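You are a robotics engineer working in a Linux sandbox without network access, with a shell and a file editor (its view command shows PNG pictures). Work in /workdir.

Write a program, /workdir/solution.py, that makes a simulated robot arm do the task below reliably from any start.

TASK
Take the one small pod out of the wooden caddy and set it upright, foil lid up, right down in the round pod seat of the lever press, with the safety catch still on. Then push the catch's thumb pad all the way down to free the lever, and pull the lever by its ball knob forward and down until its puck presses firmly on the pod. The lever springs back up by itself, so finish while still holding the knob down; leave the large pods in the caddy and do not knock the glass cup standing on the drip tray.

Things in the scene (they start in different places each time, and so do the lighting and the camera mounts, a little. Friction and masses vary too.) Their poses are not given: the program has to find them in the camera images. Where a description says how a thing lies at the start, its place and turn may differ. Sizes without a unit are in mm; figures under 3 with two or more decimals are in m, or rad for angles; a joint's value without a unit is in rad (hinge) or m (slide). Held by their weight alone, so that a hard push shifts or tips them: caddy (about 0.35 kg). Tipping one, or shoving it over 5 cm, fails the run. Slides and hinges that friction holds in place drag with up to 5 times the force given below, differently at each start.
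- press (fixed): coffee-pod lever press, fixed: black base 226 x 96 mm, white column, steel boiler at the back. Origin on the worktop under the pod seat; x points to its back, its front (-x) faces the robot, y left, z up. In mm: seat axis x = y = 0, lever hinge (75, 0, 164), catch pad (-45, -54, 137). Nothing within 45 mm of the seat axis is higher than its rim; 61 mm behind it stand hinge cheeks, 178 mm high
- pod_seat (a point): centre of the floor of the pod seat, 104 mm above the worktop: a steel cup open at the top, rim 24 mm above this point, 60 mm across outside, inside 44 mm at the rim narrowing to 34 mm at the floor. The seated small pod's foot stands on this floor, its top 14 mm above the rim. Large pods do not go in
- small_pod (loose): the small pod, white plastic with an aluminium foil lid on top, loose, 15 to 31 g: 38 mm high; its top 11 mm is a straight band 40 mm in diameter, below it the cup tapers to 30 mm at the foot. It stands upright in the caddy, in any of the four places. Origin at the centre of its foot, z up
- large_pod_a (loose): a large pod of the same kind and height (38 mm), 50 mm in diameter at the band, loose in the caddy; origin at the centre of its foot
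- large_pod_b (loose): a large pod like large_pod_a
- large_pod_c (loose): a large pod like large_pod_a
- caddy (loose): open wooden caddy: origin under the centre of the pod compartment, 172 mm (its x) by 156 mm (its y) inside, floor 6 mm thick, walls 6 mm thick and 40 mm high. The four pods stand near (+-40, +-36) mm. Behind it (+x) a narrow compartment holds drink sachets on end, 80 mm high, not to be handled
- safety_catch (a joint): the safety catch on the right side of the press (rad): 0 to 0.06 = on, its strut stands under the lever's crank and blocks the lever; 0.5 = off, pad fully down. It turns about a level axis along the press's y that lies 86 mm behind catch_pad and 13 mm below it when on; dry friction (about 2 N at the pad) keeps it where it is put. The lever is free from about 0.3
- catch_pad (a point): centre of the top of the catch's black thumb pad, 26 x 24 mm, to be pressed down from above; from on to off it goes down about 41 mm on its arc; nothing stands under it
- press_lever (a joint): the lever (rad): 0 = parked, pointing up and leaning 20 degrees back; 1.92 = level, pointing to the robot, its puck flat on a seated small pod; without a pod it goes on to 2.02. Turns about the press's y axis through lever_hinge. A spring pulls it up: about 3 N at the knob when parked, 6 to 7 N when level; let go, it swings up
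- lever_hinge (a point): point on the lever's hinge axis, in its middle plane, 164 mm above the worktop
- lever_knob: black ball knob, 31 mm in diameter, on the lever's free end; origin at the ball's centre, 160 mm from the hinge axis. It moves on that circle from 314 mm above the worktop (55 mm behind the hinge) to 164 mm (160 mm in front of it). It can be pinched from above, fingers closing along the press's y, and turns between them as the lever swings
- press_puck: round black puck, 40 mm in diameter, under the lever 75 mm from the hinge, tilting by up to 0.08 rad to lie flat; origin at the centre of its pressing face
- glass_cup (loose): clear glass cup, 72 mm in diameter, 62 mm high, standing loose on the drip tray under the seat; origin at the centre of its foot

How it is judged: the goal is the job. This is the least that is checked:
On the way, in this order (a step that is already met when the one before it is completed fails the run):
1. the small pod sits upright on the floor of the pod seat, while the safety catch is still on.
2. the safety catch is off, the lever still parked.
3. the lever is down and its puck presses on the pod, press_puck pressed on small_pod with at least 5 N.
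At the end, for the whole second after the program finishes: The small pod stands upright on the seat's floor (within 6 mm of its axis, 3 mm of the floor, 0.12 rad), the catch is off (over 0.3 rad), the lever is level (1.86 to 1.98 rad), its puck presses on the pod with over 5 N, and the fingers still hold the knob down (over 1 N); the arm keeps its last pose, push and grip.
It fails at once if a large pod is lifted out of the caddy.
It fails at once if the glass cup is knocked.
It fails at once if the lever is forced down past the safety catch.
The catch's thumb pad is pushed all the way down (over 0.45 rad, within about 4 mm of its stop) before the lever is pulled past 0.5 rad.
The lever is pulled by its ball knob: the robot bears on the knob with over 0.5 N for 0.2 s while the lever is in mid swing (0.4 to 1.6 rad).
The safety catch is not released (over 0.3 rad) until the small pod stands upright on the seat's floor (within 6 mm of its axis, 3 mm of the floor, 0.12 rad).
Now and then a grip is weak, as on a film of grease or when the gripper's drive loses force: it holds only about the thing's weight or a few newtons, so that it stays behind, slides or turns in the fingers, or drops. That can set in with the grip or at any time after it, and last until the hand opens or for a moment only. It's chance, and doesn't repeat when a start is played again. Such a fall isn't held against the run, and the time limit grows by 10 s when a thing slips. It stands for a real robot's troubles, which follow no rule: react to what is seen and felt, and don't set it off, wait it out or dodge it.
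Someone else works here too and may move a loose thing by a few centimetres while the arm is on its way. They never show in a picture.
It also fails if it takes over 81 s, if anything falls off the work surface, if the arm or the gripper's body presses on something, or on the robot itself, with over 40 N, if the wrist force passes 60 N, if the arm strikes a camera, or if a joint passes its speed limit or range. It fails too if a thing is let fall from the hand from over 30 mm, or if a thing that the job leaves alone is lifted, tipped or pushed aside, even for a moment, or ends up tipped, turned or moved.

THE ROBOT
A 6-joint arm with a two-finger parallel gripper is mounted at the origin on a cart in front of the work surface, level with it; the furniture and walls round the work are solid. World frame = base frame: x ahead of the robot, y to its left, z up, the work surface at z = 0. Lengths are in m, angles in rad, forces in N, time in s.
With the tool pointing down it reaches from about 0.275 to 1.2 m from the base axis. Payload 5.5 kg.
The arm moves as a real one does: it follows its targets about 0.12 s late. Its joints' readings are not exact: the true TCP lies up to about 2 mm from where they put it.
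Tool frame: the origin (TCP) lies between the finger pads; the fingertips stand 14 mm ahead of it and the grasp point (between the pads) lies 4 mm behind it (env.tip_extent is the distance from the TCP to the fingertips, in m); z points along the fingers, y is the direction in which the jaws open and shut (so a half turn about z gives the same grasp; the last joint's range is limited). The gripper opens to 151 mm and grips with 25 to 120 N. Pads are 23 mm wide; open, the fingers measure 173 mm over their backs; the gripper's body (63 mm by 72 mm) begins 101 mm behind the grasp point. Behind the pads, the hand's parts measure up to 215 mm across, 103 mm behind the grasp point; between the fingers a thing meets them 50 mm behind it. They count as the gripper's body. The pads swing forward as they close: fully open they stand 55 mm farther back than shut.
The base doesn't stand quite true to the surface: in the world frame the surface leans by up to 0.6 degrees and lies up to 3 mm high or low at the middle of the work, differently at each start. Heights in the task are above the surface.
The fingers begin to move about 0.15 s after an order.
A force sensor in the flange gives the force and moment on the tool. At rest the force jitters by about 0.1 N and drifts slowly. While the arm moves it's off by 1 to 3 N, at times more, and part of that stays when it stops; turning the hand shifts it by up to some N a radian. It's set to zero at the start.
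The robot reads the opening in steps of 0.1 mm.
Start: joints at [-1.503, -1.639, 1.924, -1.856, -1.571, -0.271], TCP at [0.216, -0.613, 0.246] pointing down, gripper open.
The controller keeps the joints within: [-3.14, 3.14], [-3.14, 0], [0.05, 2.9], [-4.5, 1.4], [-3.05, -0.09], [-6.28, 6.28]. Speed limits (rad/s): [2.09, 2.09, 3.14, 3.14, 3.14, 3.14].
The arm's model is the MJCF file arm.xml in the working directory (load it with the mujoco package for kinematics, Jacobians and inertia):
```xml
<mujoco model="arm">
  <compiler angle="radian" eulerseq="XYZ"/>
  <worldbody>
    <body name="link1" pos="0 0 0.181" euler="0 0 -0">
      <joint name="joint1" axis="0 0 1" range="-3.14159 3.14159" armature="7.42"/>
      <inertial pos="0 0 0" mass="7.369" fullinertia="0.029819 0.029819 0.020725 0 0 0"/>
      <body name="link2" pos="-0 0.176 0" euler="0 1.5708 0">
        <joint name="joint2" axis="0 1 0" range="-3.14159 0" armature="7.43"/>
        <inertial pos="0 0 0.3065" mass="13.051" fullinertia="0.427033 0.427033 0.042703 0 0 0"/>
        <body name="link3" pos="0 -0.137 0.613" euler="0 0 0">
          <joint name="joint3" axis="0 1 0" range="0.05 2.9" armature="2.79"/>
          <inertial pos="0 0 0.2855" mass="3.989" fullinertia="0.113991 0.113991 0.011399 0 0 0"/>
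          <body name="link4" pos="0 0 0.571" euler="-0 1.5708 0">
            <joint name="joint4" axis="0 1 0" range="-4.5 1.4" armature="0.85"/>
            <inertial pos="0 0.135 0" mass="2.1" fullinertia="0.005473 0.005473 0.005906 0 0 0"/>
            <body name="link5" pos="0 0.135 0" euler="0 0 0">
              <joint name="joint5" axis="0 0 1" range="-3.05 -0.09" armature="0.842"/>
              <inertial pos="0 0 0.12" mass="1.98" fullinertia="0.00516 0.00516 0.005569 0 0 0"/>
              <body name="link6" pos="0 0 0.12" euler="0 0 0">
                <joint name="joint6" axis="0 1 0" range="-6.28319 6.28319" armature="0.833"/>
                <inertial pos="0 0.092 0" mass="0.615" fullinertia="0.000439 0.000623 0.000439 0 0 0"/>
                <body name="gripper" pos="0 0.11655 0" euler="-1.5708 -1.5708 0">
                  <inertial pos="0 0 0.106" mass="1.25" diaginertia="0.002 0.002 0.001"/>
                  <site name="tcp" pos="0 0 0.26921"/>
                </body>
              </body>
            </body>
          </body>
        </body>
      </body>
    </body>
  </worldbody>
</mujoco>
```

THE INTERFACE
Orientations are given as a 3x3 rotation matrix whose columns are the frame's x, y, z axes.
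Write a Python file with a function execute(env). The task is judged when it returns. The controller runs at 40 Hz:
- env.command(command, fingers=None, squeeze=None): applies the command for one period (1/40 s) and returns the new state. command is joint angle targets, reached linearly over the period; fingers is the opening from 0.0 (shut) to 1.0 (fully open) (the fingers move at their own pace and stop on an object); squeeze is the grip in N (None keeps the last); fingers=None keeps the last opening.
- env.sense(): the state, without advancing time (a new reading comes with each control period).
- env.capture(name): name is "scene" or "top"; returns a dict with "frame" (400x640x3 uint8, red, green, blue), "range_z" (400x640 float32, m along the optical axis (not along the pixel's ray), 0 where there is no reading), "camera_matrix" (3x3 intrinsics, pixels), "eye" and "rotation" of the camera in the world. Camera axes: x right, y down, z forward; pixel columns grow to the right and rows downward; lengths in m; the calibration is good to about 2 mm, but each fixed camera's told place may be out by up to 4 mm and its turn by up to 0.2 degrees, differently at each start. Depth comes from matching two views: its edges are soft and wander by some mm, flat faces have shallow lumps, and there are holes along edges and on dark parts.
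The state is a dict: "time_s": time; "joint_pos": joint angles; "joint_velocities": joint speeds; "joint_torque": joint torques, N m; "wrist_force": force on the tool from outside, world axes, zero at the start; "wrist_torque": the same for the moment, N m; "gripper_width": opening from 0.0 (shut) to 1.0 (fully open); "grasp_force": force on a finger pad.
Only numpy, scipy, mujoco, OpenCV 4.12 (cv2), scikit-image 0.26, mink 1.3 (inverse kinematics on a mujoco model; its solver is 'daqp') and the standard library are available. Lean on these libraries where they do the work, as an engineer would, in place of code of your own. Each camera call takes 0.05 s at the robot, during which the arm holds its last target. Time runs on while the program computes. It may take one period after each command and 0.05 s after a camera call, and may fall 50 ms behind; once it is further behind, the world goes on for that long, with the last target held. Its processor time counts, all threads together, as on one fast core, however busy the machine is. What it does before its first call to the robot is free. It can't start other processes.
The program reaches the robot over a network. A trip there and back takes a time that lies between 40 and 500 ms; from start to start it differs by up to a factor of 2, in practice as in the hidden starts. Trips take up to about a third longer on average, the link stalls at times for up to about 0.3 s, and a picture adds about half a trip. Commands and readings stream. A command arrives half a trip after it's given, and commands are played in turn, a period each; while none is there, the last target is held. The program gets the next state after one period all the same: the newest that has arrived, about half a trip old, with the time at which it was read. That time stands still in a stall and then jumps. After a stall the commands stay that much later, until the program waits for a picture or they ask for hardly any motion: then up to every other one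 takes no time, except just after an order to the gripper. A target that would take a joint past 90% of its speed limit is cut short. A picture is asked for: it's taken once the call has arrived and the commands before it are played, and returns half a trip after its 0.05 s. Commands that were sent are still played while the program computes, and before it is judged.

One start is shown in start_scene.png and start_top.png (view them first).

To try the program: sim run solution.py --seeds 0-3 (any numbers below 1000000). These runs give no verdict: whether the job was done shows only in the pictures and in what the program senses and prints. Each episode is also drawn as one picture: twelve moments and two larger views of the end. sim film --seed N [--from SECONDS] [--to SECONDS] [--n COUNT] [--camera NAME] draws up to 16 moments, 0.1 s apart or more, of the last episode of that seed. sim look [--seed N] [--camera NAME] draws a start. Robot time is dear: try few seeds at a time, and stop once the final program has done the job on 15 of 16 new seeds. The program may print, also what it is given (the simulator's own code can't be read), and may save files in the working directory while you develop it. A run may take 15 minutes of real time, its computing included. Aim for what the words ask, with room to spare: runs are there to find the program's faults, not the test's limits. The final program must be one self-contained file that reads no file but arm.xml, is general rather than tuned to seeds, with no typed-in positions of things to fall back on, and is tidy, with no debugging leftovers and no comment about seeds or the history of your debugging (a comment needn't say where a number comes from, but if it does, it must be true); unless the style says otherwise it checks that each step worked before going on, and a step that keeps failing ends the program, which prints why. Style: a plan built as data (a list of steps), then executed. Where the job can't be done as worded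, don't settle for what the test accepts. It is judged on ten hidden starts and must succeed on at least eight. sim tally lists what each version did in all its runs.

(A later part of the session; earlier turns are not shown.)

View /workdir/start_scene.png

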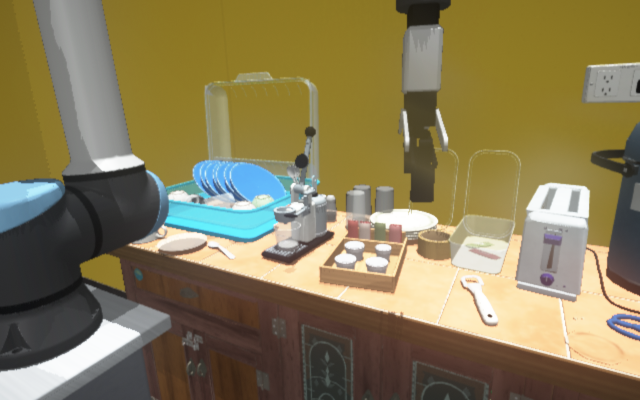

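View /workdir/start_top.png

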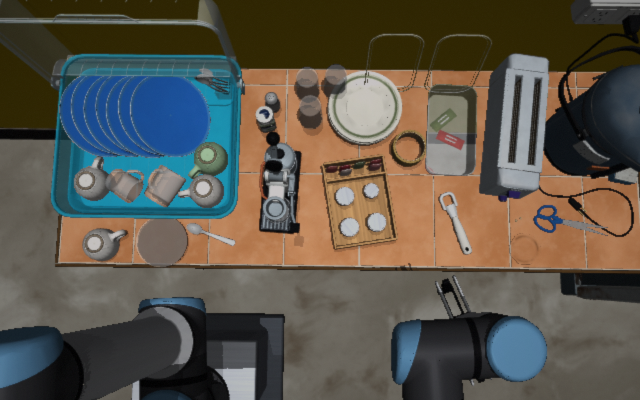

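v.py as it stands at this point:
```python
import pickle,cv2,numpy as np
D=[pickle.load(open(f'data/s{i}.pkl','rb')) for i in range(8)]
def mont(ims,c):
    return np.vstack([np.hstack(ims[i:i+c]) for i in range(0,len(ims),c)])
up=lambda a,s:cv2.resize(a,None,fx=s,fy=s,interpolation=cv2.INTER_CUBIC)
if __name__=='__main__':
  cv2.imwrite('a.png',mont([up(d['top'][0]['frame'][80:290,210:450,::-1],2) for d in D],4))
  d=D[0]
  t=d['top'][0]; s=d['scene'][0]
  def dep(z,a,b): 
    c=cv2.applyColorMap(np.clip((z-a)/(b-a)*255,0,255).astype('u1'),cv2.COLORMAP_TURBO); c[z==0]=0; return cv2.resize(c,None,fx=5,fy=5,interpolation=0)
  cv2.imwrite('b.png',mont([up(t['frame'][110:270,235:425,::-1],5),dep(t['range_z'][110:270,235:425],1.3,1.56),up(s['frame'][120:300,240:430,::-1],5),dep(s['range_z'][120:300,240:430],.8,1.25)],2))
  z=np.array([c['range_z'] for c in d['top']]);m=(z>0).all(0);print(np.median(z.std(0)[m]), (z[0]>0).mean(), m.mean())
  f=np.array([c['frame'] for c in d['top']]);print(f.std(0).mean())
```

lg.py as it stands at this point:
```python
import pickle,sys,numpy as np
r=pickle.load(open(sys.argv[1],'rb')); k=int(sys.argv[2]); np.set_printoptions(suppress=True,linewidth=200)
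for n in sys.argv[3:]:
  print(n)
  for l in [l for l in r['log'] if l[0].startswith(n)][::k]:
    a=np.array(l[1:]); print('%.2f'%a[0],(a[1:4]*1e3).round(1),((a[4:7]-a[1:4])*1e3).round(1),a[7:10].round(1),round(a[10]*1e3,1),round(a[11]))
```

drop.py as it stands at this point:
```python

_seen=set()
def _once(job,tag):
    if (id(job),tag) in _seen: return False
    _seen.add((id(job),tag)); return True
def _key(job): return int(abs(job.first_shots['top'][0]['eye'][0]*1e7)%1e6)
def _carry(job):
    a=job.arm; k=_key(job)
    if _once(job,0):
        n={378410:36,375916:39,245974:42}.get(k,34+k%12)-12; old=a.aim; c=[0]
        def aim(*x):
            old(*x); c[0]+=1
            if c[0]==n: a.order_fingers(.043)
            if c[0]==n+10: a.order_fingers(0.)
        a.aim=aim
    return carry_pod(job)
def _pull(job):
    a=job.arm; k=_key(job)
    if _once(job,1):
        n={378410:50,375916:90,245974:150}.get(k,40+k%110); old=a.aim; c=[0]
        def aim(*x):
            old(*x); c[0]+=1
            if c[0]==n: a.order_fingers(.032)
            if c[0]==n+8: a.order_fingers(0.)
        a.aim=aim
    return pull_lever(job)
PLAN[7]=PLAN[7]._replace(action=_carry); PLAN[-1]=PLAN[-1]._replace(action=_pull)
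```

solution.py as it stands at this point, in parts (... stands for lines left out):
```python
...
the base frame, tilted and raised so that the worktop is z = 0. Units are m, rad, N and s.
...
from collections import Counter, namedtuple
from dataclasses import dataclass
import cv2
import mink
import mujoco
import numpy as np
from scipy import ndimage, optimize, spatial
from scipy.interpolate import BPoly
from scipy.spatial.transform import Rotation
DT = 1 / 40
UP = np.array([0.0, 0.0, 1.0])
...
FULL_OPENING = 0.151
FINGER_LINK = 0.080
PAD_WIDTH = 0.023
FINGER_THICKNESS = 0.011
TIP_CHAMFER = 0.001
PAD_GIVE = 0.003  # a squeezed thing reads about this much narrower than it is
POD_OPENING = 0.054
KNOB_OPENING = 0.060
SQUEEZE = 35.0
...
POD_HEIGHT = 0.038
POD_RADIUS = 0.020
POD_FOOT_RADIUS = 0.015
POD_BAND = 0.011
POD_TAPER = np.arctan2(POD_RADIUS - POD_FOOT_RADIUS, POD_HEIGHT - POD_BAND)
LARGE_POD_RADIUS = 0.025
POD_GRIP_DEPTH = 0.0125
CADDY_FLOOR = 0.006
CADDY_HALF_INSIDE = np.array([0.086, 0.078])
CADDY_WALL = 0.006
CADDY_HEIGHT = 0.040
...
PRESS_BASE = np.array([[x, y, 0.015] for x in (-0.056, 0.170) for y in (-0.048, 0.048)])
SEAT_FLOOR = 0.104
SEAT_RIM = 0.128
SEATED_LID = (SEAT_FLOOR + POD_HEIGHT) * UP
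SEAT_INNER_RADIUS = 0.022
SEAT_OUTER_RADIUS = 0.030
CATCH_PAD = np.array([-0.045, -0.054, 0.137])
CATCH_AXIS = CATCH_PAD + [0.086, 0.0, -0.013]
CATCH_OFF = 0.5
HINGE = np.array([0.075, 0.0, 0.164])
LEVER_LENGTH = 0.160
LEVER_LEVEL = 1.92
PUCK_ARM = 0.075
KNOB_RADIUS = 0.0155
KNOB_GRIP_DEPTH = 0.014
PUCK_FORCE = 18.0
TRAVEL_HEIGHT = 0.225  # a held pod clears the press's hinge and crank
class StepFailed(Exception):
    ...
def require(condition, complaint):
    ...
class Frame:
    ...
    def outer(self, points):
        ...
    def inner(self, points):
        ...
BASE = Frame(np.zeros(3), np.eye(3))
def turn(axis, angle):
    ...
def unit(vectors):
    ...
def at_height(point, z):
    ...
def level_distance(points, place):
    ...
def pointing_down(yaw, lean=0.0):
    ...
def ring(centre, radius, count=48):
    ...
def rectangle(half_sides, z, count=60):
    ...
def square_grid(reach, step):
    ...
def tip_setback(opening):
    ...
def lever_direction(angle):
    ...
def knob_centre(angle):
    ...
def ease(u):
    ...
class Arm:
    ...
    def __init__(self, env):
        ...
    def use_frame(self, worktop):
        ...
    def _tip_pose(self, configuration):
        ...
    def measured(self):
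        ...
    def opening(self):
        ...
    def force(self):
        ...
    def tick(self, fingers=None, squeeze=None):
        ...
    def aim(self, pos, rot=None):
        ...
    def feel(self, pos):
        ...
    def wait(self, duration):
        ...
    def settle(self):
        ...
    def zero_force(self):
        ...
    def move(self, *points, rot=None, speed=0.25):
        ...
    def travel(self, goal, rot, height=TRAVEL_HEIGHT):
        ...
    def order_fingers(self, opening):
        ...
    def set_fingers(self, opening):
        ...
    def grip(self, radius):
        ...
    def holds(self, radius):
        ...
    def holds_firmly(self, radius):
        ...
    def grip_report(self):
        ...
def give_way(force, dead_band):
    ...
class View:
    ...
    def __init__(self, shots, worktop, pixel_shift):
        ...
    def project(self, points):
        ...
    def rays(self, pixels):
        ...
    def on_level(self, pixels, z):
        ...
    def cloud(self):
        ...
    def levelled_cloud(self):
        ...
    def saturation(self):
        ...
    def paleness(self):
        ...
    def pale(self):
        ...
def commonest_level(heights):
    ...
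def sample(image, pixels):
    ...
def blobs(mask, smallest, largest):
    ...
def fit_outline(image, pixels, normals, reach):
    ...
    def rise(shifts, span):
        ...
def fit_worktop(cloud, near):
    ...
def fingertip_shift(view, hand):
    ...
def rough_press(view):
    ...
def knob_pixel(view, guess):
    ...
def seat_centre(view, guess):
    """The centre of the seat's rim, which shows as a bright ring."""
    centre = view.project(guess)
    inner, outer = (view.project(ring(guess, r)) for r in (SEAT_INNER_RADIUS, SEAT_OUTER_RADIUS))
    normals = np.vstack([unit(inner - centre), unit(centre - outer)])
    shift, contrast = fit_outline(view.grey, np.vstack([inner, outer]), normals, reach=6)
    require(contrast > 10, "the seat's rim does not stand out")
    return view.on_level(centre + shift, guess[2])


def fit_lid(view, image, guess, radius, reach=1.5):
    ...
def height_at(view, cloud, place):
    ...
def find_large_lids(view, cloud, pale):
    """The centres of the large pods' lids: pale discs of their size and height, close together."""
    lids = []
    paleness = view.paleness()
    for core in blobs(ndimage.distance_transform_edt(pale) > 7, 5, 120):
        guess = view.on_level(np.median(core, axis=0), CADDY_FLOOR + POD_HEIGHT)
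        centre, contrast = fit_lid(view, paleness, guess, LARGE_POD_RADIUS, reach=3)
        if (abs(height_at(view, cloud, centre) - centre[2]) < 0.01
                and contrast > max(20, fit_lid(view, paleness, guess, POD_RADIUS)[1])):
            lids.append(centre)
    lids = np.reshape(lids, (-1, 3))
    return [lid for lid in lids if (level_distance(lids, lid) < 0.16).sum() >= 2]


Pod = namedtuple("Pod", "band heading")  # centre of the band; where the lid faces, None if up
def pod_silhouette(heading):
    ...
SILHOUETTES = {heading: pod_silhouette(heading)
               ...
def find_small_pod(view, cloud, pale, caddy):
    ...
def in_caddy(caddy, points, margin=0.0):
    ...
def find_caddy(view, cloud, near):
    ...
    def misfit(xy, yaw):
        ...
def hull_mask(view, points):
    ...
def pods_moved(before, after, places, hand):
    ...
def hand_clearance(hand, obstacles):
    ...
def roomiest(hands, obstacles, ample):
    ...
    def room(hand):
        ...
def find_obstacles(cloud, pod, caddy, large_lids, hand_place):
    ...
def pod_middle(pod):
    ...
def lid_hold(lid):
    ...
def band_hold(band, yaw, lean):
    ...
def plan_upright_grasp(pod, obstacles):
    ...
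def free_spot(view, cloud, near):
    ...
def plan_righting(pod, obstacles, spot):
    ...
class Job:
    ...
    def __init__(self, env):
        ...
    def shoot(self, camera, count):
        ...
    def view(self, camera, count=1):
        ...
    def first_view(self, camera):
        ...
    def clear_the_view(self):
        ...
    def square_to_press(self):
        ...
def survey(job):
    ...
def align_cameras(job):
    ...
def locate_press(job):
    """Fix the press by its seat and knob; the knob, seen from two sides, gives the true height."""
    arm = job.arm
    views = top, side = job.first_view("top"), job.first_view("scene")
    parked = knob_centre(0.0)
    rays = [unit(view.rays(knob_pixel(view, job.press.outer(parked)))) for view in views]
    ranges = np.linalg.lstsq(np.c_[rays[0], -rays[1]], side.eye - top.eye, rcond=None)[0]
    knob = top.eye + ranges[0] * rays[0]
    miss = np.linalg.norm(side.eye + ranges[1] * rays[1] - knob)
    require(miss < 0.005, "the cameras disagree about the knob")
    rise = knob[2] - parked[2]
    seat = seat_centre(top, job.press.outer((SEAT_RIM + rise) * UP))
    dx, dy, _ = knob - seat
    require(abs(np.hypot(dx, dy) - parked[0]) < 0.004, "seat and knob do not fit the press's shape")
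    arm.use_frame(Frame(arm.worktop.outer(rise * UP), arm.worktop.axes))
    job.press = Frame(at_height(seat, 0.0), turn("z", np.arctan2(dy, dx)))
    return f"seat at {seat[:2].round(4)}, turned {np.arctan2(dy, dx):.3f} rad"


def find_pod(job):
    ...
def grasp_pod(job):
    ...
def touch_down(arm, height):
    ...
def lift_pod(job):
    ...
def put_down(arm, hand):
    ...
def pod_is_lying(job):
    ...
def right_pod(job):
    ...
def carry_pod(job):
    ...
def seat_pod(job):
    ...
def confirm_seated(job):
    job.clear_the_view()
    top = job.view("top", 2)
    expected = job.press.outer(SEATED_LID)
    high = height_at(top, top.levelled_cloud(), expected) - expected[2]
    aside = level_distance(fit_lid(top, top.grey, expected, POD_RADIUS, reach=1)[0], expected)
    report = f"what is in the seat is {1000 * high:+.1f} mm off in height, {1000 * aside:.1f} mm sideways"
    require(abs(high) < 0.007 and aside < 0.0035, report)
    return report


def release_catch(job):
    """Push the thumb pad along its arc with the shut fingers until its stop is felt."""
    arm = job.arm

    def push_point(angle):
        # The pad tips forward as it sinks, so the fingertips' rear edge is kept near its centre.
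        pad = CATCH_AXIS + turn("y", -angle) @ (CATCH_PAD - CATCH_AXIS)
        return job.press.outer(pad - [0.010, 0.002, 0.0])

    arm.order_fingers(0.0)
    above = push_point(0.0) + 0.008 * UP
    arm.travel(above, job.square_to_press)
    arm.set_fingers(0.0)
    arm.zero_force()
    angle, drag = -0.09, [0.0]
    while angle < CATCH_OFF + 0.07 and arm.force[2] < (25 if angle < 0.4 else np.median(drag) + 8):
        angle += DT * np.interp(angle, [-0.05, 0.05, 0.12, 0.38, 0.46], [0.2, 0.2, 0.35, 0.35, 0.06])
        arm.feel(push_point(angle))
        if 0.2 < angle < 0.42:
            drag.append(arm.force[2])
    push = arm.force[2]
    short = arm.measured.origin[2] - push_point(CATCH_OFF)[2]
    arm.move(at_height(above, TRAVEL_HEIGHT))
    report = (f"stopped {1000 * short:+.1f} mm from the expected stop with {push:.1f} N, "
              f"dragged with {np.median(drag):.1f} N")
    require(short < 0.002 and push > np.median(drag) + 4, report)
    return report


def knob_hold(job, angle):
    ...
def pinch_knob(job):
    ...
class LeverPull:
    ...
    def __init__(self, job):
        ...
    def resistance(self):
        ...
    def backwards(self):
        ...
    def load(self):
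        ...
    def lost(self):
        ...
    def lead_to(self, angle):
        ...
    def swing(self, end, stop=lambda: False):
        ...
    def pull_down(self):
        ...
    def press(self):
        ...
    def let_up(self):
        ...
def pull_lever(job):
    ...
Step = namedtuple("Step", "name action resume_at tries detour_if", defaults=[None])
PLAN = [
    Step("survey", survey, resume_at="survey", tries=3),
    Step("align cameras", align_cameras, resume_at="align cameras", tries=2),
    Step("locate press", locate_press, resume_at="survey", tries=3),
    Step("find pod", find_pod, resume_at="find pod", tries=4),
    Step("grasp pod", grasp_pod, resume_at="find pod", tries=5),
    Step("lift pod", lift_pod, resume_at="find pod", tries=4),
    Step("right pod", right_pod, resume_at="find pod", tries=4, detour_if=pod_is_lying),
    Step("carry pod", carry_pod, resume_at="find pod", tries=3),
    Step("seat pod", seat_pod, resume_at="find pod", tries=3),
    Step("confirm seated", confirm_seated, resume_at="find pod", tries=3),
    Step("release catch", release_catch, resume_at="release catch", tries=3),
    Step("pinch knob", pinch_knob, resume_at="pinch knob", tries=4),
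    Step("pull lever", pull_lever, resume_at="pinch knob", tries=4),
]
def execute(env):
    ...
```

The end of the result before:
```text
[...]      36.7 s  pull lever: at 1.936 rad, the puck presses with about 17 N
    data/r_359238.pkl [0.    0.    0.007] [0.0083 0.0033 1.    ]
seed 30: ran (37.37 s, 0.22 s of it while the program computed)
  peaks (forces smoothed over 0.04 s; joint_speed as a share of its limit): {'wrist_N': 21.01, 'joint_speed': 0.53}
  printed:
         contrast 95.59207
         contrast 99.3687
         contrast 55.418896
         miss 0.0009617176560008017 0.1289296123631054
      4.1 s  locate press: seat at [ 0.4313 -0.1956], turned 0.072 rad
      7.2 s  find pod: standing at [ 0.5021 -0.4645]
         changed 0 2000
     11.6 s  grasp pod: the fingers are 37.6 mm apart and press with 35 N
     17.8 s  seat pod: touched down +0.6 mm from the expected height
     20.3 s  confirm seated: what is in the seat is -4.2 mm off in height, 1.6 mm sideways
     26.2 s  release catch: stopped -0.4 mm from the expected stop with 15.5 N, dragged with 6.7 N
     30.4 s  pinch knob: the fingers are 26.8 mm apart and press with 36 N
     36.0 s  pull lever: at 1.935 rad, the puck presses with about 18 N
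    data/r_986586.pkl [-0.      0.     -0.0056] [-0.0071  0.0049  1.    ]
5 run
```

```bash
cd /workdir; cat > o9.py <<'E'
from v import *
import glob
from solution import *
for f in sorted(glob.glob('data/r_*')):
  r=pickle.load(open(f,'rb')); w=Frame(*r['wt']); p=Frame(*r['press'])
  V=lambda st,n,k=3:View([c for s,m,c in r['shots'] if s==st and m==n][:k],w,r['ps'][n])
  v=V('survey','top'); k=v.on_level(knob_pixel(v,p.outer(knob_centre(0))),knob_centre(0)[2]); g=v.grey; o=[]
  L=[np.array(find_large_lids(x,x.levelled_cloud(),x.pale())) for x in (v,V('find pod','top',2))]
  mv=(V('find pod','top',2).pale()^v.pale())[150:260,290:420]
  m=ndimage.gaussian_filter(g,1.5); sd=np.sqrt(ndimage.gaussian_filter((g-m)**2,1.5))
  for im in (g,200*np.log(g+5),40*(g-m)/(sd+3)):
    v.grey=im; s=seat_centre(v,p.outer(SEAT_RIM*UP)); o.append(((p.inner(s)-p.inner(k)+[.1298,0,0])[:2]*1e3).round(1))
  print(f,*o,len(L[1]),ndimage.binary_opening(mv).sum(),pods_moved(V('survey','scene'),V('grasp pod','scene',1),L[0],Frame(np.array([.4,-.9,.3]),pointing_down(0))))
E
python o9.py
```

```text
data/r_114796.pkl [ 0.2 -0. ] [ 0.2 -0. ] [0.3 0.1] 3 0 True
data/r_139598.pkl [0.2 0. ] [ 0. -0.] [0.3 0.2] 3 0 True
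data/r_145379.pkl [1.1 0.1] [1.  0.1] [1.2 0.2] 3 0 False
data/r_180660.pkl [ 0.2 -0.1] [ 0.1 -0.1] [ 0.3 -0.1] 3 0 False
data/r_186091.pkl [0.3 0. ] [0.3 0. ] [0.5 0.1] 3 0 False
data/r_201687.pkl [-0.1  0.1] [ 0.1 -0. ] [0.1 0.1] 3 0 False
data/r_225001.pkl [-0.3  0. ] [-0.3  0. ] [-0.3  0.2] 3 0 False
data/r_245974.pkl [-0.3 -0. ] [-0.3 -0. ] [-0.2  0.1] 3 0 True
data/r_248615.pkl [-0.2 -0.1] [-0.3 -0.1] [0.1 0. ] 3 0 False
data/r_277230.pkl [-0.2  0. ] [-0.2  0.1] [0.1 0.2] 3 0 False
data/r_359238.pkl [ 1.8 -0. ] [ 1.7 -0. ] [1.8 0.1] 3 0 False
data/r_375916.pkl [-0.1 -0. ] [-0.2 -0. ] [0.1 0.1] 3 0 False
data/r_378410.pkl [-0.5 -0. ] [-0.5 -0. ] [-0.3  0.1] 3 0 True
data/r_392921.pkl [-3.4 -0.1] [-3.1  0. ] [-3.  -0.1] 3 0 False
data/r_407644.pkl [-0.3  0.1] [-0.3 -0.1] [-0.   0.1] 3 0 False
data/r_411562.pkl [0.2 0. ] [0.2 0.1] [0.4 0.2] 3 0 False
data/r_508248.pkl [-0.9  0.1] [-1.   0.1] [-0.7  0.2] 3 0 False
data/r_533058.pkl [0.6 0.1] [ 0.6 -0.1] [0.7 0.1] 3 0 False
data/r_551319.pkl [1.  0.1] [0.9 0.2] [1.2 0.2] 3 0 True
data/r_986586.pkl [0.9 0.1] [1.  0.3] [1.2 0.2] 3 0 False
```

```bash
cd /workdir; cat > o10.py <<'E'
from v import *
from solution import *
ims=[]
for f in ('392921','359238','145379'):
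  r=pickle.load(open(f'data/r_{f}.pkl','rb')); w=Frame(*r['wt']); p=Frame(*r['press'])
  V=lambda st,n,k=3:View([c for s,m,c in r['shots'] if s==st and m==n][:k],w,r['ps'][n])
  v=V('survey','top'); k=v.on_level(knob_pixel(v,p.outer(knob_centre(0))),knob_centre(0)[2])
  o=v.project(k).astype(int)-[25,15]; im=up(v.rgb[o[1]:o[1]+115,o[0]:o[0]+65,::-1].astype('u1'),9).copy()
  for q in v.project(np.vstack([ring(k,.0155),p.outer(ring(SEAT_RIM*UP,.022)),p.outer(ring(SEAT_RIM*UP,.03)),p.outer(CATCH_PAD+rectangle([.013,.012],0,8))])):
    cv2.circle(im,tuple(int(x) for x in (q-o+.5)*9),1,(0,0,255),-1)
  ims.append(im)
cv2.imwrite('a.png',np.hstack(ims))
# hover check against a really displaced small pod (8 mm) and a removed one
for f,pl in (('186091',(.5254,-.4185)),('378410',(.444,-.385)),('375916',(.484,-.39))):
  r=pickle.load(open(f'data/drop_{f}.pkl','rb')); w=Frame(*r['wt'])
  print(pods_moved(V('find pod','scene',1),V('drop','scene',1),[np.r_[pl,.0385]],Frame(np.r_[pl,.06],pointing_down(0))))
E
python o10.py; python lg.py data/r_392921.pkl 8 seat rel
```

View /workdir/a.png

```text
True
True
True
seat
14.15 [ 452.  -208.7  224.9] [-0.1 -5.8  0.2] [-3.1 -3.6 -1.4] 37.2 36
14.35 [ 452.  -208.7  201.4] [ 0.2 -0.3 21.5] [-2.6 -4.2  1.6] 37.2 36
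14.55 [ 452.  -208.7  164.2] [ 0.3 -0.4 28.7] [-3.4 -5.1 -0.6] 37.2 36
14.75 [ 452.  -208.7  161. ] [-0.3  0.3  3.2] [-2.2 -5.  -1.1] 37.2 36
14.95 [ 452.  -208.7  161. ] [-0.1  0.1  0. ] [-3.5 -4.9 -0. ] 37.2 36
15.15 [ 452.  -208.7  159.9] [-0.   0.   1.1] [-0.  -0.2  0.1] 37.2 36
15.35 [ 452.  -208.7  155.5] [ 0.  -0.   3.5] [-0.1 -0.1  0.5] 37.2 36
15.55 [ 452.  -208.7  151.1] [-0.   0.   3.6] [-0.2  0.  -0.1] 37.2 36
15.75 [ 452.  -208.7  146.7] [-0.   0.   3.6] [ 0.1 -0.5  0.5] 37.2 36
15.95 [ 452.  -208.7  142.3] [-0.   0.   3.6] [ 0.3 -0.3  0.6] 37.2 36
16.15 [ 452.  -208.7  138.1] [-0.   0.   3.3] [ 0.5  0.2 -0.3] 37.2 36
16.35 [ 452.  -208.7  135. ] [-0.   0.   2.5] [ 0.4 -0.7 -0.1] 37.2 36
16.55 [ 452.  -208.7  132.7] [-0.   0.   1.8] [ 0.4 -1.   0.4] 37.2 36
16.75 [ 452.  -208.7  131. ] [-0.   0.   1.4] [ 0.3 -0.2 -0.2] 37.2 36
16.95 [ 452.  -208.7  129.8] [-0.  0.  1.] [ 0.7 -0.8 -0.4] 37.2 36
17.15 [ 452.  -208.7  128.9] [-0.   0.   0.7] [ 0.3 -0.1 -0.2] 37.2 36
17.35 [ 452.  -208.7  128.1] [-0.   0.   0.6] [ 0.4 -0.8  0.1] 37.2 36
17.55 [ 452.  -208.7  128.1] [ 0.2 -0.2  0.1] [-0.7  0.6  7.1] 37.2 36
17.75 [ 452.  -208.7  128.3] [ 0.1 -0.1  0.1] [ 0.3 -0.4  0.8] 37.2 36
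rel
20.23 [ 269.3 -422.6  225. ] [-0.  0. -0.] [ 0.5  0.2 -0.1] 54.1 0
20.43 [ 278.5 -411.5  225. ] [ -8.7 -10.5  -0. ] [-1.  -0.4 -0.5] 52.6 0
20.62 [ 317.9 -364.1  225. ] [-32.8 -39.6  -0. ] [-1.8 -2.5 -0.4] 21.0 0
20.82 [ 368.3 -303.6  225. ] [-40. -49.  -0.] [-1.5 -0.1  0.3] 0.0 0
21.02 [ 396.5 -269.8  225. ] [-21.5 -26.6   0.1] [ 1.9 -0.1  0. ] -0.0 0
21.23 [ 399.1 -266.6  223.6] [-2.3 -2.8  1.5] [ 0.4  0.9 -1.2] -0.0 0
21.43 [ 399.1 -266.6  188.3] [ 0.2 -0.4 30.6] [-0.1 -0.3  2.1] -0.0 0
21.62 [ 399.1 -266.6  148.2] [ 0.3 -0.4 30.7] [ 0.6  0.  -0.8] -0.0 0
21.82 [ 399.1 -266.6  145. ] [-0.3  0.4  2.6] [ 0.4  0.2 -1.4] -0.0 0
22.02 [ 399.1 -266.6  145. ] [-0.   0.1  0. ] [ 0.1 -0.8  0. ] 0.0 0
22.23 [ 400.4 -266.6  143.8] [-1.3 -0.   1.2] [-0.1 -0.2  0.1] 0.0 0
22.43 [ 399.7 -266.6  140.4] [ 0.4 -0.   2.8] [ 0.2 -0.2 -0.1] 0.0 0
22.62 [ 399.1 -266.6  137. ] [ 0.5 -0.   2.8] [ 0.4  0.7 -0.1] -0.0 0
22.82 [ 398.6 -266.7  133.6] [ 0.5 -0.1  3. ] [0.  0.8 3.7] 0.0 2
23.02 [ 398.3 -266.7  129.7] [ 0.4 -0.1  3.4] [-0.4  1.5  3.5] 0.0 2
23.23 [ 398.1 -266.7  124.1] [ 0.2 -0.1  4.8] [-0.7  1.5  3.7] 0.0 2
23.43 [ 398.3 -266.7  118. ] [-0.1 -0.1  5.2] [-1.7  0.9  3.5] 0.0 2
23.62 [ 398.9 -266.6  112. ] [-0.6 -0.1  5.1] [-2.5  1.5  3.3] 0.0 2
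23.82 [ 400.  -266.6  106. ] [-1.  -0.1  5. ] [-3.3  0.6  2.8] 0.0 2
24.02 [ 401.3 -266.6  100.8] [-1.2 -0.1  4.1] [-3.4  1.   2.9] 0.0 2
24.23 [ 402.  -266.5   98.3] [-0.8 -0.1  2. ] [-3.5  0.3  2.4] 0.0 2
24.43 [ 402.4 -266.5   97.1] [-0.6 -0.1  1. ] [-4.   0.5  2.2] 0.0 2
24.62 [ 402.7 -266.5   96.1] [-0.6 -0.1  0.8] [-4.4  1.   2.5] 0.0 2
24.82 [ 403.  -266.5   95.1] [-0.6 -0.   0.8] [-4.5  0.8  2.5] 0.0 2
25.02 [ 403.4 -266.5   94.1] [-0.6 -0.   0.8] [-5.2  0.4  2.3] 0.0 2
25.23 [ 403.8 -266.5   93.2] [-0.6 -0.   0.8] [-4.4  0.9  2.3] 0.0 2
25.43 [ 404.1 -266.5   92.2] [-0.6 -0.1  0.8] [-4.8  0.3  1.9] 0.0 2
25.62 [ 404.5 -266.4   91.2] [-0.6 -0.   0.8] [-4.2  0.5  1.9] 0.0 2
25.82 [ 404.9 -266.4   90.3] [-0.7 -0.2  0.9] [-7.6  1.5  8.2] 0.0 5
26.02 [ 405.  -266.4   92.4] [-0.5 -0.3 -2. ] [-12.    3.   15.5] 0.0 9
26.23 [ 403.2 -266.5  132.7] [  1.2   0.4 -35. ] [-0.1 -0.1 -2.7] 0.0 0
26.43 [ 400.4 -266.6  196.6] [  2.3   0.1 -51.6] [-0.5 -0.2 -1.3] 0.0 0
26.62 [ 399.1 -266.6  224.6] [  1.4  -0.6 -20.8] [ 0.3 -0.6  1.5] 0.0 0
```

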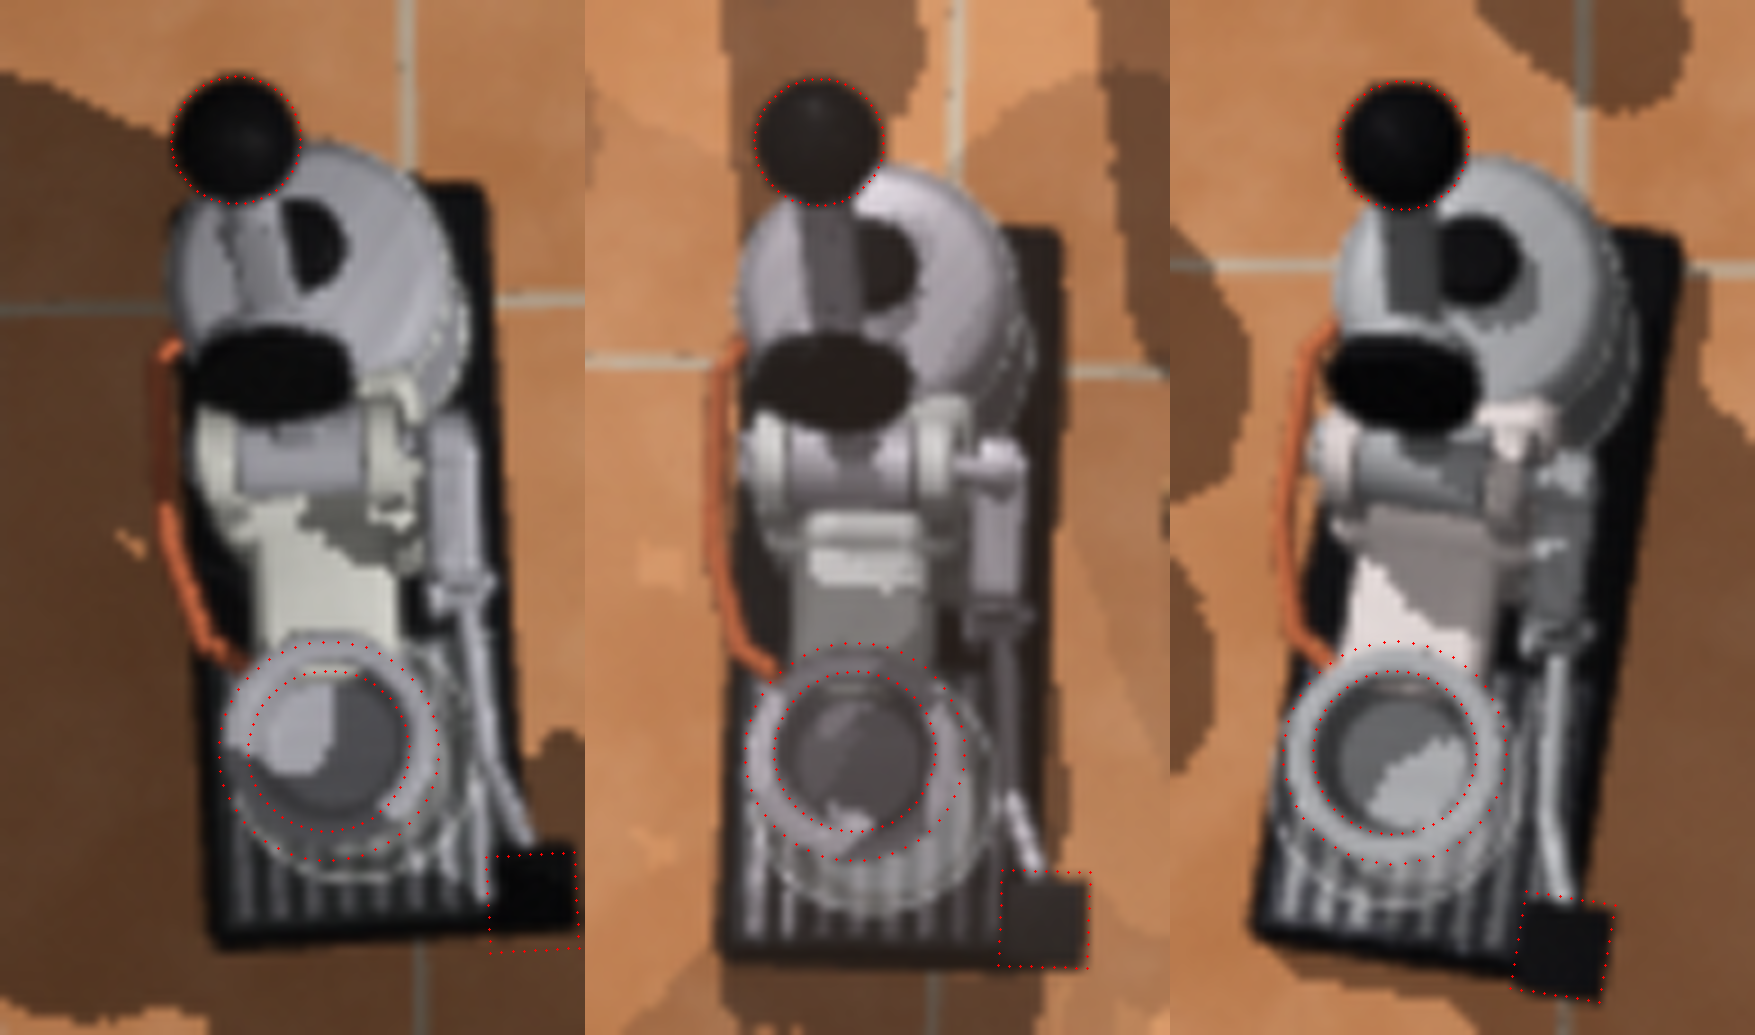

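```bash
cd /workdir; python - <<'E'
s=open('solution.py').read()
def rep(a,b):
    global s
    assert a in s,a; s=s.replace(a,b)
rep("parked[0]) < 0.004","parked[0]) < 0.007"); rep("miss < 0.005","miss < 0.007")
rep('''    job.press = Frame(at_height(seat, 0.0), turn("z", np.arctan2(dy, dx)))
    return f"seat at {seat[:2].round(4)}, turned {np.arctan2(dy, dx):.3f} rad"''','''    # Shadows disturb the knob's outline less than the seat's, so the seat only gives the turn.
    yaw = np.arctan2(dy, dx)
    job.press = Frame(at_height(knob - turn("z", yaw) @ parked, 0.0), turn("z", yaw))
    return f"seat at {job.press.origin[:2].round(4)}, turned {yaw:.3f} rad"''')
rep("abs(high) < 0.007","-0.012 < high < 0.007"); rep("centre[2]) < 0.01\n","centre[2]) < 0.014\n"); rep("CATCH_OFF + 0.07","CATCH_OFF + 0.1")
rep("contrast > 10,","contrast > 5,")
open('solution.py','w').write(s)
E
sed -e 's/^PLAN\[7\]=PLAN\[7\]._replace(action=_carry); //' -e 's/n+8/n+2/; s/(.032)/(.0308)/; s/378410:50,375916:90/378410:60,375916:125/' drop.py > slip.py; cat solution.py slip.py tail.py > dev.py; sim run dev.py --seeds 6,7 | grep -e seed -e peaks -e knob -e lever; python lg.py data/r_378410.pkl 8 pull | head -40; python -m pyflakes solution.py; awk 'length>104' solution.py; sed -n '/^def release_catch/,$p' solution.py
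```

```text
seed 6: ran (44.38 s, 0.21 s of it while the program computed)
  peaks (forces smoothed over 0.04 s; joint_speed as a share of its limit): {'wrist_N': 19.9, 'joint_speed': 0.7}
     30.4 s  pinch knob: the fingers are 26.7 mm apart and press with 36 N
     33.9 s  pull lever: FAILED, the knob slipped out of the fingers
     37.4 s  pinch knob: the fingers are 26.7 mm apart and press with 36 N
     43.0 s  pull lever: at 1.933 rad, the puck presses with about 21 N
seed 7: ran (47.53 s, 0.23 s of it while the program computed)
  peaks (forces smoothed over 0.04 s; joint_speed as a share of its limit): {'wrist_N': 20.37, 'joint_speed': 0.75}
     30.4 s  pinch knob: the fingers are 26.7 mm apart and press with 36 N
     37.0 s  pull lever: FAILED, the knob slipped out of the fingers
     40.4 s  pinch knob: the fingers are 26.7 mm apart and press with 36 N
     46.2 s  pull lever: at 1.934 rad, the puck presses with about 18 N
seed 6 drawn, picture: /workdir/pics/film_39_6.png
seed 7 drawn, picture: /workdir/pics/film_39_7.png
pull
30.44 [ 585.7 -184.1  298.8] [ 0.1 -0.2  0.4] [-1.  -1.1  3.5] 26.7 36
30.64 [ 585.  -184.1  299.1] [ 0.9 -0.2  0.2] [-0.4 -1.4  3.2] 26.7 36
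30.84 [ 580.9 -184.   300.5] [ 3.8 -0.2 -0.8] [ 4.5 -1.3  0.5] 26.7 36
31.04 [ 571.7 -183.9  303.2] [ 8.1 -0.3 -1.9] [ 4.4 -0.6  1.4] 26.7 36
31.24 [ 556.4 -183.8  306.5] [13.2 -0.3 -2.2] [ 5.  -1.1  1.1] 26.7 36
31.44 [ 534.7 -183.6  308.4] [18.4 -0.4 -1. ] [5.  0.2 2.1] 26.7 36
31.64 [ 507.7 -183.3  306.8] [22.8 -0.4  2.1] [5.2 1.8 3.4] 26.7 36
31.84 [ 477.6 -183.   299.3] [25.3 -0.4  7.1] [4.9 2.6 7. ] 26.7 37
32.04 [ 454.7 -182.7  289.4] [18.6 -0.4  8.9] [2.3 3.9 9.6] 26.7 37
32.24 [ 426.8 -182.4  270.3] [22.2 -0.4 15.8] [ 1.2 -0.5  0.4] 25.7 0
32.44 [ 424.2 -182.4  268.1] [1.8 0.1 1.4] [-0.8  0.9 -0.7] 0.0 0
32.64 [ 430.1 -182.4  273.1] [-5.1  0.1 -4.3] [ 0.1  0.8 -0.3] 25.1 0
32.84 [ 444.6 -182.6  283.6] [-12.1   0.2  -8.6] [-0.4  1.8  0.6] 57.1 0
33.04 [ 466.9 -182.8  295.5] [-18.4   0.2  -9.6] [-0.4  0.7  0.4] 60.1 0
33.24 [ 492.5 -183.   304.1] [-20.8   0.1  -6.8] [0.  0.1 1.2] 60.1 0
33.44 [ 514.4 -183.2  307.9] [-17.6   0.   -2.9] [ 0.3 -0.4  0. ] 60.1 0
33.64 [ 527.2 -183.3  308.8] [-10.2   0.   -0.6] [-0.4  0.7  0. ] 60.1 0
33.84 [ 530.7 -183.4  308.8] [-2.7  0.  -0. ] [ 0.9 -0.1  1.2] 60.1 0
37.47 [ 585.7 -184.1  298.9] [ 0.2 -0.2  0.4] [-0.7 -1.1  3.3] 26.7 36
37.67 [ 583.9 -184.   299.5] [ 1.7 -0.2 -0.2] [ 1.  -1.2  1.9] 26.7 36
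37.87 [ 578.1 -184.   301.4] [ 5.3 -0.2 -1.3] [ 4.5 -2.   0.3] 26.7 36
38.07 [ 566.7 -183.9  304.4] [ 9.9 -0.3 -2.2] [ 4.8 -1.2  1.3] 26.7 36
38.27 [ 549.  -183.7  307.5] [15.2 -0.3 -2. ] [ 5.3 -1.7  0.5] 26.7 36
38.47 [ 525.1 -183.5  308.4] [20.2 -0.4 -0. ] [ 5.4 -0.2  3.2] 26.7 36
38.67 [ 496.6 -183.2  304.8] [24.  -0.4  3.9] [5.6 1.3 4.6] 26.7 36
38.87 [ 466.1 -182.9  294.8] [25.7 -0.5  9.3] [4.8 3.4 8.6] 26.7 37
39.07 [ 436.7 -182.5  278.2] [24.5 -0.6 14.9] [ 0.9  4.7 10.7] 26.7 37
39.27 [ 411.6 -182.1  256. ] [20.8 -0.6 19.2] [-1.6  4.8 11.1] 26.7 37
39.47 [ 392.9 -181.8  231. ] [15.5 -0.5 21.3] [-0.6  3.3 10.3] 26.7 37
39.67 [ 380.8 -181.6  206.3] [10.  -0.4 20.8] [-1.4  2.   8. ] 26.7 37
39.87 [ 374.3 -181.5  185. ] [ 5.5 -0.3 17.8] [-3.6  1.5  8.5] 26.7 37
40.07 [ 371.4 -181.5  169. ] [ 2.4 -0.3 13.4] [-2.6  1.2  8.2] 26.7 37
40.27 [ 370.5 -181.5  159. ] [ 0.9 -0.3  8.5] [-2.7  1.2  8.5] 26.7 37
40.47 [ 370.3 -181.5  154.3] [ 0.3 -0.3  4.2] [-3.2  0.8  7.6] 26.7 37
40.67 [ 370.3 -181.5  153.3] [ 0.1 -0.3  1.3] [-3.3  1.2  7.9] 26.7 37
40.87 [ 370.3 -181.5  153.3] [ 0.1 -0.3  0.5] [-3.   1.3  7.5] 26.7 37
41.07 [ 370.3 -181.5  153.3] [ 0.1 -0.3  0.5] [-3.2  1.   7.1] 26.7 37
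41.27 [ 370.2 -181.5  152.5] [ 0.1 -0.3  1.1] [-3.3  0.9  7.4] 26.7 37
41.47 [ 370.2 -181.5  151.7] [ 0.1 -0.3  1.1] [-3.5  0.9  7.7] 26.7 37
    report = f"what is in the seat is {1000 * high:+.1f} mm off in height, {1000 * aside:.1f} mm sideways"
def release_catch(job):
    """Push the thumb pad along its arc with the shut fingers until its stop is felt."""
    arm = job.arm

    def push_point(angle):
        # The pad tips forward as it sinks, so the fingertips' rear edge is kept near its centre.
        pad = CATCH_AXIS + turn("y", -angle) @ (CATCH_PAD - CATCH_AXIS)
        return job.press.outer(pad - [0.010, 0.002, 0.0])

    arm.order_fingers(0.0)
    above = push_point(0.0) + 0.008 * UP
    arm.travel(above, job.square_to_press)
    arm.set_fingers(0.0)
    arm.zero_force()
    angle, drag = -0.09, [0.0]
    while angle < CATCH_OFF + 0.1 and arm.force[2] < (25 if angle < 0.4 else np.median(drag) + 8):
        angle += DT * np.interp(angle, [-0.05, 0.05, 0.12, 0.38, 0.46], [0.2, 0.2, 0.35, 0.35, 0.06])
        arm.feel(push_point(angle))
        if 0.2 < angle < 0.42:
            drag.append(arm.force[2])
    push = arm.force[2]
    short = arm.measured.origin[2] - push_point(CATCH_OFF)[2]
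    arm.move(at_height(above, TRAVEL_HEIGHT))
    report = (f"stopped {1000 * short:+.1f} mm from the expected stop with {push:.1f} N, "
              f"dragged with {np.median(drag):.1f} N")
    require(short < 0.002 and push > np.median(drag) + 4, report)
    return report


def knob_hold(job, angle):
    """The hand's place when it pinches the knob at this angle of the lever."""
    return job.press.outer(knob_centre(angle)) - (KNOB_GRIP_DEPTH + tip_setback(2 * KNOB_RADIUS)) * UP


def pinch_knob(job):
    arm = job.arm
    hold = knob_hold(job, 0.0)
    arm.order_fingers(KNOB_OPENING)
    arm.travel(hold + 0.05 * UP, job.square_to_press, height=hold[2] + 0.05)
    arm.set_fingers(KNOB_OPENING)
    arm.move(hold, speed=0.06)
    arm.zero_force()
    arm.grip(KNOB_RADIUS)
    report = arm.grip_report()
    if not arm.holds_firmly(KNOB_RADIUS):
        arm.set_fingers(KNOB_OPENING)
        raise StepFailed(report)
    return report


class LeverPull:
    """Leads the pinched knob round the hinge, giving way to forces across its path."""

    def __init__(self, job):
        self.job, self.arm = job, job.arm
        self.angle = 0.0
        self.offset = np.zeros(3)

    @property
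    def resistance(self):
        return self.arm.force @ self.backwards

    @property
    def backwards(self):
        return self.job.press.axes @ lever_direction(self.angle - np.pi / 2)

    @property
    def load(self):
        return np.linalg.norm(self.arm.force)

    def lost(self):
        return not self.arm.holds(KNOB_RADIUS)

    def lead_to(self, angle):
        self.offset += give_way(self.arm.force - self.resistance * self.backwards, 4.0)
        self.angle = angle
        self.arm.feel(knob_hold(self.job, angle) + self.offset)

    def swing(self, end, stop=lambda: False):
        """Swing to an angle, slower where the force grows. Returns whether it got there."""
        start, share = self.angle, 0.0
        duration = 0.5 + 1.5 * abs(end - start)
        for _ in range(int((duration + 3) / DT)):
            share = min(1.0, share + DT / duration * np.interp(self.load, [14, 24], [1, 0]))
            self.lead_to(start + ease(share) * (end - start))
            if share == 1.0 or self.load > 40 or stop():
                break
        return share == 1.0

    def pull_down(self):
        arrived = self.swing(LEVER_LEVEL - 0.025, stop=self.lost)
        require(not self.lost(), "the knob slipped out of the fingers")
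        require(arrived, "the lever is blocked")

    def press(self):
        """Build up the puck's force on top of the spring's; returns the puck's force."""
        self.arm.wait(0.2)
        spring = self.arm.wait(0.15) @ self.backwards
        wanted = spring + PUCK_FORCE * PUCK_ARM / LEVER_LENGTH
        steady = 0
        for _ in range(int(6 / DT)):
            lack = wanted - self.resistance
            steady = steady + 1 if -5 < lack < 1.5 else 0
            if steady * DT > 0.3:
                require(self.arm.holds_firmly(KNOB_RADIUS), "the grip on the knob is weak")
                require(abs(self.angle - LEVER_LEVEL) < 0.06, "the lever did not stop level")
                return (self.resistance - spring) * LEVER_LENGTH / PUCK_ARM
            self.lead_to(self.angle + DT * np.clip(0.003 * lack, -0.03, 0.03))
            require(not self.lost(), "the knob slipped out of the fingers")
            require(self.angle < LEVER_LEVEL + 0.06, "the puck met no pod")
        raise StepFailed("the puck's force did not become steady")

    def let_up(self):
        """Go back along the arc, which frees the lever wherever it has caught in the hand."""
        if self.lost():
            self.arm.order_fingers(KNOB_OPENING)
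        self.swing(min(self.angle, 0.35))
        self.arm.set_fingers(KNOB_OPENING)


def pull_lever(job):
    pull = LeverPull(job)
    try:
        pull.pull_down()
        force = pull.press()
    except StepFailed:
        pull.let_up()
        raise
    return f"at {pull.angle:.3f} rad, the puck presses with about {force:.0f} N"


# ---------------------------------------------------------------- plan

# After a failure the plan resumes at resume_at. A detour is taken only if its condition holds,
# and always leads back to resume_at. A step may send the plan back fewer than `tries` times.
Step = namedtuple("Step", "name action resume_at tries detour_if", defaults=[None])

PLAN = [
    Step("survey", survey, resume_at="survey", tries=3),
    Step("align cameras", align_cameras, resume_at="align cameras", tries=2),
    Step("locate press", locate_press, resume_at="survey", tries=3),
    Step("find pod", find_pod, resume_at="find pod", tries=4),
    Step("grasp pod", grasp_pod, resume_at="find pod", tries=5),
    Step("lift pod", lift_pod, resume_at="find pod", tries=4),
    Step("right pod", right_pod, resume_at="find pod", tries=4, detour_if=pod_is_lying),
    Step("carry pod", carry_pod, resume_at="find pod", tries=3),
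    Step("seat pod", seat_pod, resume_at="find pod", tries=3),
    Step("confirm seated", confirm_seated, resume_at="find pod", tries=3),
    Step("release catch", release_catch, resume_at="release catch", tries=3),
    Step("pinch knob", pinch_knob, resume_at="pinch knob", tries=4),
    Step("pull lever", pull_lever, resume_at="pinch knob", tries=4),
]


def execute(env):
    job = Job(env)
    names = [step.name for step in PLAN]
    setbacks = Counter()
    index = 0
    while index < len(PLAN):
        step = PLAN[index]
        index += 1
        go_back = step.detour_if is not None
        if go_back and not step.detour_if(job):
            continue
        try:
            outcome = step.action(job) or "done"
        except StepFailed as failure:
            outcome, go_back = f"FAILED, {failure}", True
        print(f"{env.sense()['time_s']:5.1f} s  {step.name}: {outcome}")
        if go_back:
            setbacks[step.name] += 1
            if setbacks[step.name] >= step.tries:
                print(f"Giving up: '{step.name}' did not work in {step.tries} tries ({outcome}).")
                return
            index = names.index(step.resume_at)
```

```bash
cd /workdir; sed -i 's/f"what is in the seat is {1000 \* high:+.1f} mm off in height, /f"the lid is off by {1000 * high:+.1f} mm in height, /' solution.py
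cat solution.py - > dev.py <<'E'

def _hold(job): return str([round(float(job.arm.wait(.25)[2]),1) for i in range(10)])
PLAN.append(Step('hold',_hold,'hold',1))
E
sim run dev.py --seeds 16-17 | grep -e seed -e peaks -e FAIL -e lever -e hold -e seat
```

```text
seed 16: ran (39.85 s, 0.21 s of it while the program computed)
  peaks (forces smoothed over 0.04 s; joint_speed as a share of its limit): {'wrist_N': 18.93, 'joint_speed': 0.53}
      4.4 s  locate press: seat at [ 0.4784 -0.183 ], turned -0.021 rad
     17.4 s  seat pod: touched down +0.9 mm from the expected height
     19.9 s  confirm seated: the lid is off by -1.1 mm in height, 0.9 mm sideways
     35.9 s  pull lever: at 1.933 rad, the puck presses with about 18 N
     38.5 s  hold: [14.3, 13.9, 13.8, 13.8, 13.8, 13.8, 13.8, 13.8, 13.8, 13.8]
seed 17: ran (39.68 s, 0.22 s of it while the program computed)
  peaks (forces smoothed over 0.04 s; joint_speed as a share of its limit): {'wrist_N': 21.27, 'joint_speed': 0.71}
      5.2 s  locate press: seat at [ 0.4914 -0.1953], turned -0.012 rad
     17.6 s  seat pod: touched down +2.0 mm from the expected height
     20.1 s  confirm seated: the lid is off by -0.4 mm in height, 0.8 mm sideways
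     35.8 s  pull lever: at 1.934 rad, the puck presses with about 19 N
     38.3 s  hold: [14.9, 14.4, 14.4, 14.5, 14.5, 14.5, 14.5, 14.4, 14.5, 14.4]
seed 16 drawn, picture: /workdir/pics/film_41_16.png
seed 17 drawn, picture: /workdir/pics/film_41_17.png
```

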